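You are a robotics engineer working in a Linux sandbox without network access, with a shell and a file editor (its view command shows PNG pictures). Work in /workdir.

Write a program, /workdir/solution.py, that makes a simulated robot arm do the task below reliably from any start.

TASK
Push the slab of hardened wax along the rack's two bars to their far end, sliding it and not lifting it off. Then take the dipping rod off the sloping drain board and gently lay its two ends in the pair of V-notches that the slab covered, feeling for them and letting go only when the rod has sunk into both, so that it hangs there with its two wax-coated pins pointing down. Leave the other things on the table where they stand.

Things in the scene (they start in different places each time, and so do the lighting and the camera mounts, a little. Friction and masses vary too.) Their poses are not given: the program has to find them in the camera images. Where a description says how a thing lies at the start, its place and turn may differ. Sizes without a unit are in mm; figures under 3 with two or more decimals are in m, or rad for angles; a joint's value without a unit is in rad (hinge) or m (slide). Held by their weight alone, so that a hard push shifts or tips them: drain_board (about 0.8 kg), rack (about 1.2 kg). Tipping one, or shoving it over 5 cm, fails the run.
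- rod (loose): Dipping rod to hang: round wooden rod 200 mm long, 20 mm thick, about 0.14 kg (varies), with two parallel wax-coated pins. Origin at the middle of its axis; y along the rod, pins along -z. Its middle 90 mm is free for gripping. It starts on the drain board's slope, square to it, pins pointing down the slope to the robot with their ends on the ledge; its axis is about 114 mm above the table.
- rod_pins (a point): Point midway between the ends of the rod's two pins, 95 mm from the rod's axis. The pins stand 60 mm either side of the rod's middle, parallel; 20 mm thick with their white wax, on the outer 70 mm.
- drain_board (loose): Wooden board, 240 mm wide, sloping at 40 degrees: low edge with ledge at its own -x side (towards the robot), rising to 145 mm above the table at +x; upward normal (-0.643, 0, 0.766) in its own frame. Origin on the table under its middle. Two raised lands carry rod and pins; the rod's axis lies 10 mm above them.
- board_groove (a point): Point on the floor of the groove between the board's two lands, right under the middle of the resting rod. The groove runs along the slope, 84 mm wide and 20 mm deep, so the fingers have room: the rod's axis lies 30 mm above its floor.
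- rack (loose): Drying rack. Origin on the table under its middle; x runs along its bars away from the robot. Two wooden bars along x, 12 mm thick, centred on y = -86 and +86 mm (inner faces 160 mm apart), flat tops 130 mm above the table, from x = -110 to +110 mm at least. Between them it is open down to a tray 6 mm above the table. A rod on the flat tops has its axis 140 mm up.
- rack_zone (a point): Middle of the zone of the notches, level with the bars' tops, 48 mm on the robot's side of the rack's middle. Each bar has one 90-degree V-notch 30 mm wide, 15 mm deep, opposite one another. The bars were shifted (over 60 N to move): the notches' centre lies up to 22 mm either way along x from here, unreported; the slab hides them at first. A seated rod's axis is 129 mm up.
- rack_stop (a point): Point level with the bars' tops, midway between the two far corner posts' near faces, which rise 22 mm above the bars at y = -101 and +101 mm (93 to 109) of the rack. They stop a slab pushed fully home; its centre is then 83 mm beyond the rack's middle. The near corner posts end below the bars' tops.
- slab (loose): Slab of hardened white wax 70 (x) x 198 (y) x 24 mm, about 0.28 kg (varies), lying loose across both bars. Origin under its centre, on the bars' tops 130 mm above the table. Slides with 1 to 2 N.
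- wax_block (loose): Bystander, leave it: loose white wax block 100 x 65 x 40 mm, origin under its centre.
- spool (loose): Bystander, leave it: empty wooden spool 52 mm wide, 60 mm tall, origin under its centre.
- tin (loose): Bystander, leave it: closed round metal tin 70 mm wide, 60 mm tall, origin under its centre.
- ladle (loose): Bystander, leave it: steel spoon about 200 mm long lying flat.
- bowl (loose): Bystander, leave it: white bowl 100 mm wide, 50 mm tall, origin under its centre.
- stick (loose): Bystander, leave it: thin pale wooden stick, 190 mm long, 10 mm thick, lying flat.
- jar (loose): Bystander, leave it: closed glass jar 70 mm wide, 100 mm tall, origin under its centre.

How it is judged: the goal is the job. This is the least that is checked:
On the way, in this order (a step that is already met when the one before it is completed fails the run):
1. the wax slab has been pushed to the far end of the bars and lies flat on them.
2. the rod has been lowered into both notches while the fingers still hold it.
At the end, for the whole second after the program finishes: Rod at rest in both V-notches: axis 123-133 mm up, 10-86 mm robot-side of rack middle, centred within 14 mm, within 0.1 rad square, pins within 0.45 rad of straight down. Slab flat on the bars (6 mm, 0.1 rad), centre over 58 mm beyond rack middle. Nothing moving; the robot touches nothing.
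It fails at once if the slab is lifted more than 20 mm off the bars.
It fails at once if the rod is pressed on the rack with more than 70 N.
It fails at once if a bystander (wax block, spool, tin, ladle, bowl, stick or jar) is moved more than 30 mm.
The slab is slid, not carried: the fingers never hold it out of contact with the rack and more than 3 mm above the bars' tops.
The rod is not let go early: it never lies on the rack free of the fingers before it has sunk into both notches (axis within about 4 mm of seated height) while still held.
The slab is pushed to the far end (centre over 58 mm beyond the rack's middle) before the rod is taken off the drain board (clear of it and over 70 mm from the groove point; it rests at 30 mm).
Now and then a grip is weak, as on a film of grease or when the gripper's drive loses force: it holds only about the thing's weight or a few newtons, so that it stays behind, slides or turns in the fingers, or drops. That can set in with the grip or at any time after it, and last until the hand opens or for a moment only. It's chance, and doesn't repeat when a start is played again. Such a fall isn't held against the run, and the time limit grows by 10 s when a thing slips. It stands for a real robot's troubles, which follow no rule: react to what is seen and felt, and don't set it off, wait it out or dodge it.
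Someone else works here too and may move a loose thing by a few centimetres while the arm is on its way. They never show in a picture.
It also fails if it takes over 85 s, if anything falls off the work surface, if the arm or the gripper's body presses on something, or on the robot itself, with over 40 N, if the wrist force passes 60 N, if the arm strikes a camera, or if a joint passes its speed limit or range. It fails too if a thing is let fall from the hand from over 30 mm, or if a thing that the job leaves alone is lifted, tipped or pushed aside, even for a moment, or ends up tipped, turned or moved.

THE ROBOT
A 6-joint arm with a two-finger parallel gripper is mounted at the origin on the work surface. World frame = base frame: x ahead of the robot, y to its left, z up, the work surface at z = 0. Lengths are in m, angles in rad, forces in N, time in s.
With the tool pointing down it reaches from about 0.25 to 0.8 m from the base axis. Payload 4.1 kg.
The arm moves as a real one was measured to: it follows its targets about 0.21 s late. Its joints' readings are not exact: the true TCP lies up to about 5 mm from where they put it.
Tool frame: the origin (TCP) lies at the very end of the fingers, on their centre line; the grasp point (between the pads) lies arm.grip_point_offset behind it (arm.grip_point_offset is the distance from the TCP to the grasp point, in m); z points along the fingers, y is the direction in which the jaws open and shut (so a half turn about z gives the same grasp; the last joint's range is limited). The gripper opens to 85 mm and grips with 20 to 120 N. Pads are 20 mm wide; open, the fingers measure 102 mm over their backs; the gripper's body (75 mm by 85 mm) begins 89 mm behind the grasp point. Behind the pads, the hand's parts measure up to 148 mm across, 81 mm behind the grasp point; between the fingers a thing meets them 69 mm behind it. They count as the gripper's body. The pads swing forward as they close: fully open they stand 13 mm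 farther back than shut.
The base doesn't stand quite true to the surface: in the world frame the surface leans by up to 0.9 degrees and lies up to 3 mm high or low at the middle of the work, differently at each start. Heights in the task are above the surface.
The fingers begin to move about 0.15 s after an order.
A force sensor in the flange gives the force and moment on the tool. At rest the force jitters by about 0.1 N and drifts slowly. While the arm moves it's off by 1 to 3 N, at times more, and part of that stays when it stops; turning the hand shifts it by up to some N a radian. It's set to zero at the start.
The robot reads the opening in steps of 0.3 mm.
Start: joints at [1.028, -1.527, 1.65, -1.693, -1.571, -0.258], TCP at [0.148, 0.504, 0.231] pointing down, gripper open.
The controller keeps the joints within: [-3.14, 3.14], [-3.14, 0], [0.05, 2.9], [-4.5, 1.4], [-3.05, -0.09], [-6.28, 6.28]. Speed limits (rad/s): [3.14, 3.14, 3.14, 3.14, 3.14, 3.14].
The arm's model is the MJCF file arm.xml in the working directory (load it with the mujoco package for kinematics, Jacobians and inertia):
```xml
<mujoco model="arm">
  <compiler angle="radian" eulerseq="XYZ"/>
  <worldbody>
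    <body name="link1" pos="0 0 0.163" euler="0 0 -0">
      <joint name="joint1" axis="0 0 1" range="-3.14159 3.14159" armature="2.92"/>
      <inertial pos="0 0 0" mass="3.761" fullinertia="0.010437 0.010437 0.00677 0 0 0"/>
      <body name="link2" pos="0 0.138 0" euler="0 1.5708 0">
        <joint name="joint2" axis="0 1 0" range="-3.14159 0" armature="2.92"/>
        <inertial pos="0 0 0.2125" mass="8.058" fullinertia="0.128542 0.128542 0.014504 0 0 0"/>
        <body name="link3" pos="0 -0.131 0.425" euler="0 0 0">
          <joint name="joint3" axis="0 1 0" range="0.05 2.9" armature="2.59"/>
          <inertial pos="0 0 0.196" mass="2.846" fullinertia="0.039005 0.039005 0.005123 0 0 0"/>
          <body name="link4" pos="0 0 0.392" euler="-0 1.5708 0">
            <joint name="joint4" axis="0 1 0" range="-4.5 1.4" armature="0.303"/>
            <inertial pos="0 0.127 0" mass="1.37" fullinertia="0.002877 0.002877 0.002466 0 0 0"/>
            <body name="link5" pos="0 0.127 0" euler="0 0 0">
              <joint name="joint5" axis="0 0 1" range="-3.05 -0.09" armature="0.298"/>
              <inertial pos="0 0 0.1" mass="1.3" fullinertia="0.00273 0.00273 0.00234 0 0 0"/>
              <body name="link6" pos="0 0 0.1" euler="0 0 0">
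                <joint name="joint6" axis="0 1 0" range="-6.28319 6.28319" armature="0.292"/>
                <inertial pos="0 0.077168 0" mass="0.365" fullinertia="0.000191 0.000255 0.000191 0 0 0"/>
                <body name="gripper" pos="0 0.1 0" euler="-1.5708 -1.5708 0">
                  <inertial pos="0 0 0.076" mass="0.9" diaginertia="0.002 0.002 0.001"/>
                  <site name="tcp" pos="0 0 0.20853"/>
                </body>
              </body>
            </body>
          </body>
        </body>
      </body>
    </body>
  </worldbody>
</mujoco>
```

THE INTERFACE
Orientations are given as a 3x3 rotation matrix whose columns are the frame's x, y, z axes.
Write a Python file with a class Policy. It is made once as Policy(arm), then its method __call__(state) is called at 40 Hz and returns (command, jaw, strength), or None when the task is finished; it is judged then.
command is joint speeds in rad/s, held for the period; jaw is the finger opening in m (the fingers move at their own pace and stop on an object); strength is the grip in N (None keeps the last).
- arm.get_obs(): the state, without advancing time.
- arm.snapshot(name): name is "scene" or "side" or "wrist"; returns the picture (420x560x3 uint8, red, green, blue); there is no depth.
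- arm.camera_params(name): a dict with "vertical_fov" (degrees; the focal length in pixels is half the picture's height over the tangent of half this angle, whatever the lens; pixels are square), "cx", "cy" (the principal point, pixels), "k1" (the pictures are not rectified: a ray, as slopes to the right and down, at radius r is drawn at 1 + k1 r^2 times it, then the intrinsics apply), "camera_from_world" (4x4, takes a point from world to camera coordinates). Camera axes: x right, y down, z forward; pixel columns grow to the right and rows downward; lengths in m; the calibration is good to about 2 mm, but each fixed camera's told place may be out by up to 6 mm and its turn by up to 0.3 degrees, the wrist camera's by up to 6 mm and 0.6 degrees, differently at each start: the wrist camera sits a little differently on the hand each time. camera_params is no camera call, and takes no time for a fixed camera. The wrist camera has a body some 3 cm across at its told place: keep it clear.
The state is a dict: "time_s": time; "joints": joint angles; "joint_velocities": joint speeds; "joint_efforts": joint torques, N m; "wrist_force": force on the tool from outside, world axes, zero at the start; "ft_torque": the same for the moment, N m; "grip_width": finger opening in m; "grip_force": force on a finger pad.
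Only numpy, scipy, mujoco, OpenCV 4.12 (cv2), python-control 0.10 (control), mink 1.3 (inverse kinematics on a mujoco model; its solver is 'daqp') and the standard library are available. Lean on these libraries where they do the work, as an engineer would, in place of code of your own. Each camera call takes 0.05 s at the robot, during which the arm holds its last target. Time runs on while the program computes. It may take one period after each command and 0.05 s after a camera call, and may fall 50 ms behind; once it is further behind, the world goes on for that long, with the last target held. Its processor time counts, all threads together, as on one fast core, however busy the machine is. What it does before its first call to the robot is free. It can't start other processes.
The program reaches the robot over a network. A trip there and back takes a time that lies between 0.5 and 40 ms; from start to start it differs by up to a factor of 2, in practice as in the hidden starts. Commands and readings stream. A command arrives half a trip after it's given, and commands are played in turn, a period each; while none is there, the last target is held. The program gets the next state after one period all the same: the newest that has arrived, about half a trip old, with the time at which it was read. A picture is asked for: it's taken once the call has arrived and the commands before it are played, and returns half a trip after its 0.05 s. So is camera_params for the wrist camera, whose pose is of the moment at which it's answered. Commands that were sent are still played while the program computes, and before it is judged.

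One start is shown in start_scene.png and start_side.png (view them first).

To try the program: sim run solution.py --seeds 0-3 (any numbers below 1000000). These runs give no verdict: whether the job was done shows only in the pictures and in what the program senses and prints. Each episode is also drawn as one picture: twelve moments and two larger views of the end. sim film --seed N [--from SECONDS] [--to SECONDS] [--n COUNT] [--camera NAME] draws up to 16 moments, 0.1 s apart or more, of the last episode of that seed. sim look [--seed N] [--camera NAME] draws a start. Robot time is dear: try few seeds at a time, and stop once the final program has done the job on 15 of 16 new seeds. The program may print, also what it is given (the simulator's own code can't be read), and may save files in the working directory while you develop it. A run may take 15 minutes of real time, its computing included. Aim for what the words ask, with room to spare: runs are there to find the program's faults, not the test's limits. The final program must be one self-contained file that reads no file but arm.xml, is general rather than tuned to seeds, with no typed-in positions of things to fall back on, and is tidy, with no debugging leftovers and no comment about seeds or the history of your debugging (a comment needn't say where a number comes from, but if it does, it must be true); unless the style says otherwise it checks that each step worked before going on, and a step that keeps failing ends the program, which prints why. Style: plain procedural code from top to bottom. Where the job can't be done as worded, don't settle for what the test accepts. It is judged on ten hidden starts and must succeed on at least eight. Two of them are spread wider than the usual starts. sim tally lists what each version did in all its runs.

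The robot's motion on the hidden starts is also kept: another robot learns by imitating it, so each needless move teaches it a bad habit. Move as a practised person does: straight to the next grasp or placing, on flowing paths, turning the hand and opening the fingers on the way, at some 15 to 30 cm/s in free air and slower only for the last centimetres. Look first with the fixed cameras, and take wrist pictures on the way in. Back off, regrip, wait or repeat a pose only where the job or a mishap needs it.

```bash
cd /workdir; ls -la; cat arm.xml | head -5; sim --help; nproc
```

View /workdir/start_scene.png

View /workdir/start_side.png

```text
total 648
drwxr-xr-x  3 agent agent   4096 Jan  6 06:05 .
drwxr-xr-x 23 root  root    4096 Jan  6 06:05 ..
-rw-r--r--  1 agent agent   1909 Jan  1  1970 arm.xml
drwxr-xr-x  2 agent agent   4096 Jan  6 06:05 pics
-rw-r--r--  1 agent agent 320033 Jan  1  1970 start_scene.png
-rw-r--r--  1 agent agent 322865 Jan  1  1970 start_side.png
<mujoco model="arm">
  <compiler angle="radian" eulerseq="XYZ"/>
  <worldbody>
    <body name="link1" pos="0 0 0.163" euler="0 0 -0">
      <joint name="joint1" axis="0 0 1" range="-3.14159 3.14159" armature="2.92"/>
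usage: sim [-h] {run,look,film,tally} ...

positional arguments:
  {run,look,film,tally}

options:
  -h, --help            show this help message and exit
4
```

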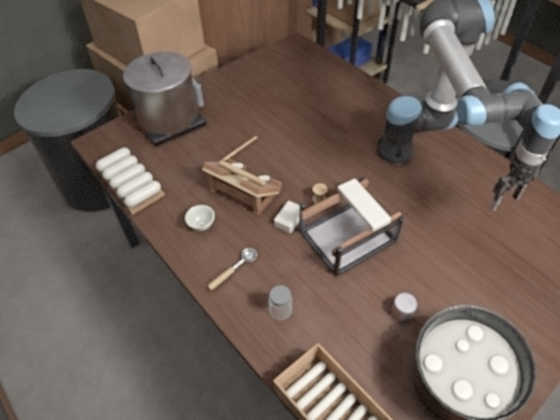

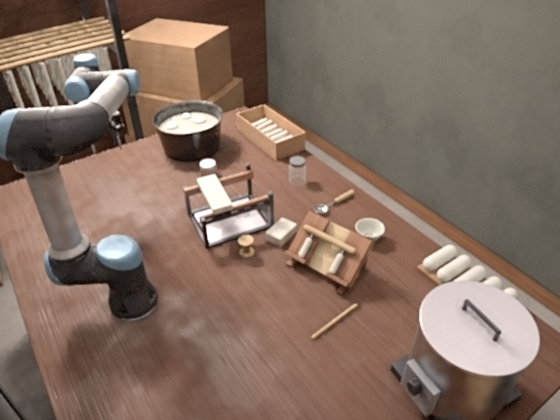

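```bash
cd /workdir; for c in run look film tally; do sim $c --help; done; ls pics; python -c "
import cv2
a=cv2.imread('start_scene.png');b=cv2.imread('start_side.png')
print(a.shape)
import numpy as np
cv2.imwrite('z.png',np.vstack([cv2.resize(a[140:290,180:420],None,fx=5,fy=5,interpolation=cv2.INTER_CUBIC),cv2.resize(b[150:300,160:400],None,fx=5,fy=5,interpolation=cv2.INTER_CUBIC)]))"
```

View /workdir/z.png

```text
usage: sim run [-h] [--seeds SEEDS] [--film] program

positional arguments:
  program

options:
  -h, --help     show this help message and exit
  --seeds SEEDS
  --film
usage: sim look [-h] [--seed SEED] [--camera CAMERA]

options:
  -h, --help       show this help message and exit
  --seed SEED
  --camera CAMERA
usage: sim film [-h] [--seed SEED] [--from START] [--to STOP] [--n N]
                [--camera CAMERA]

options:
  -h, --help       show this help message and exit
  --seed SEED
  --from START
  --to STOP
  --n N
  --camera CAMERA
usage: sim tally [-h] [program]

positional arguments:
  program

options:
  -h, --help  show this help message and exit
(420, 560, 3)
```

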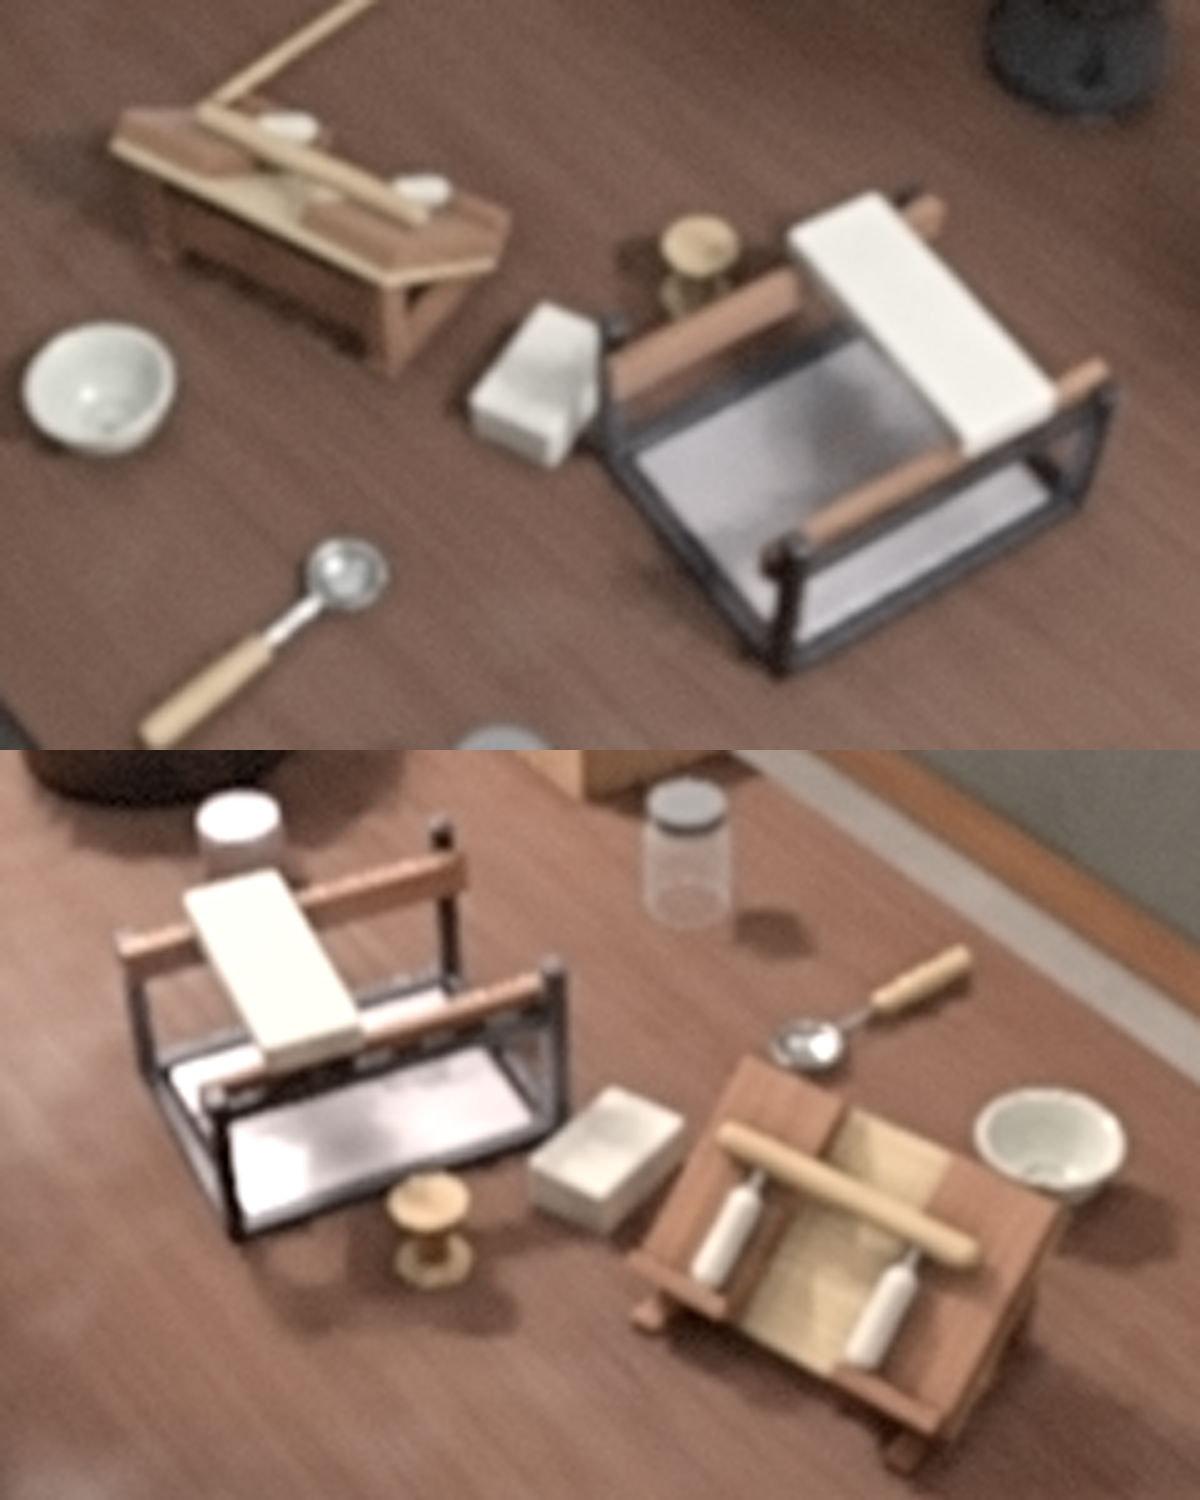

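```bash
cd /workdir; time sim look --seed 1; sim look --seed 1 --camera wrist;sim look --seed 1 --camera side; ls pics
```

```text
picture: /workdir/pics/look_1.png
picture: /workdir/pics/look_2.png
picture: /workdir/pics/look_3.png
look_1.png
look_2.png
look_3.png

real	0m4.846s
user	0m0.054s
sys	0m0.016s
```

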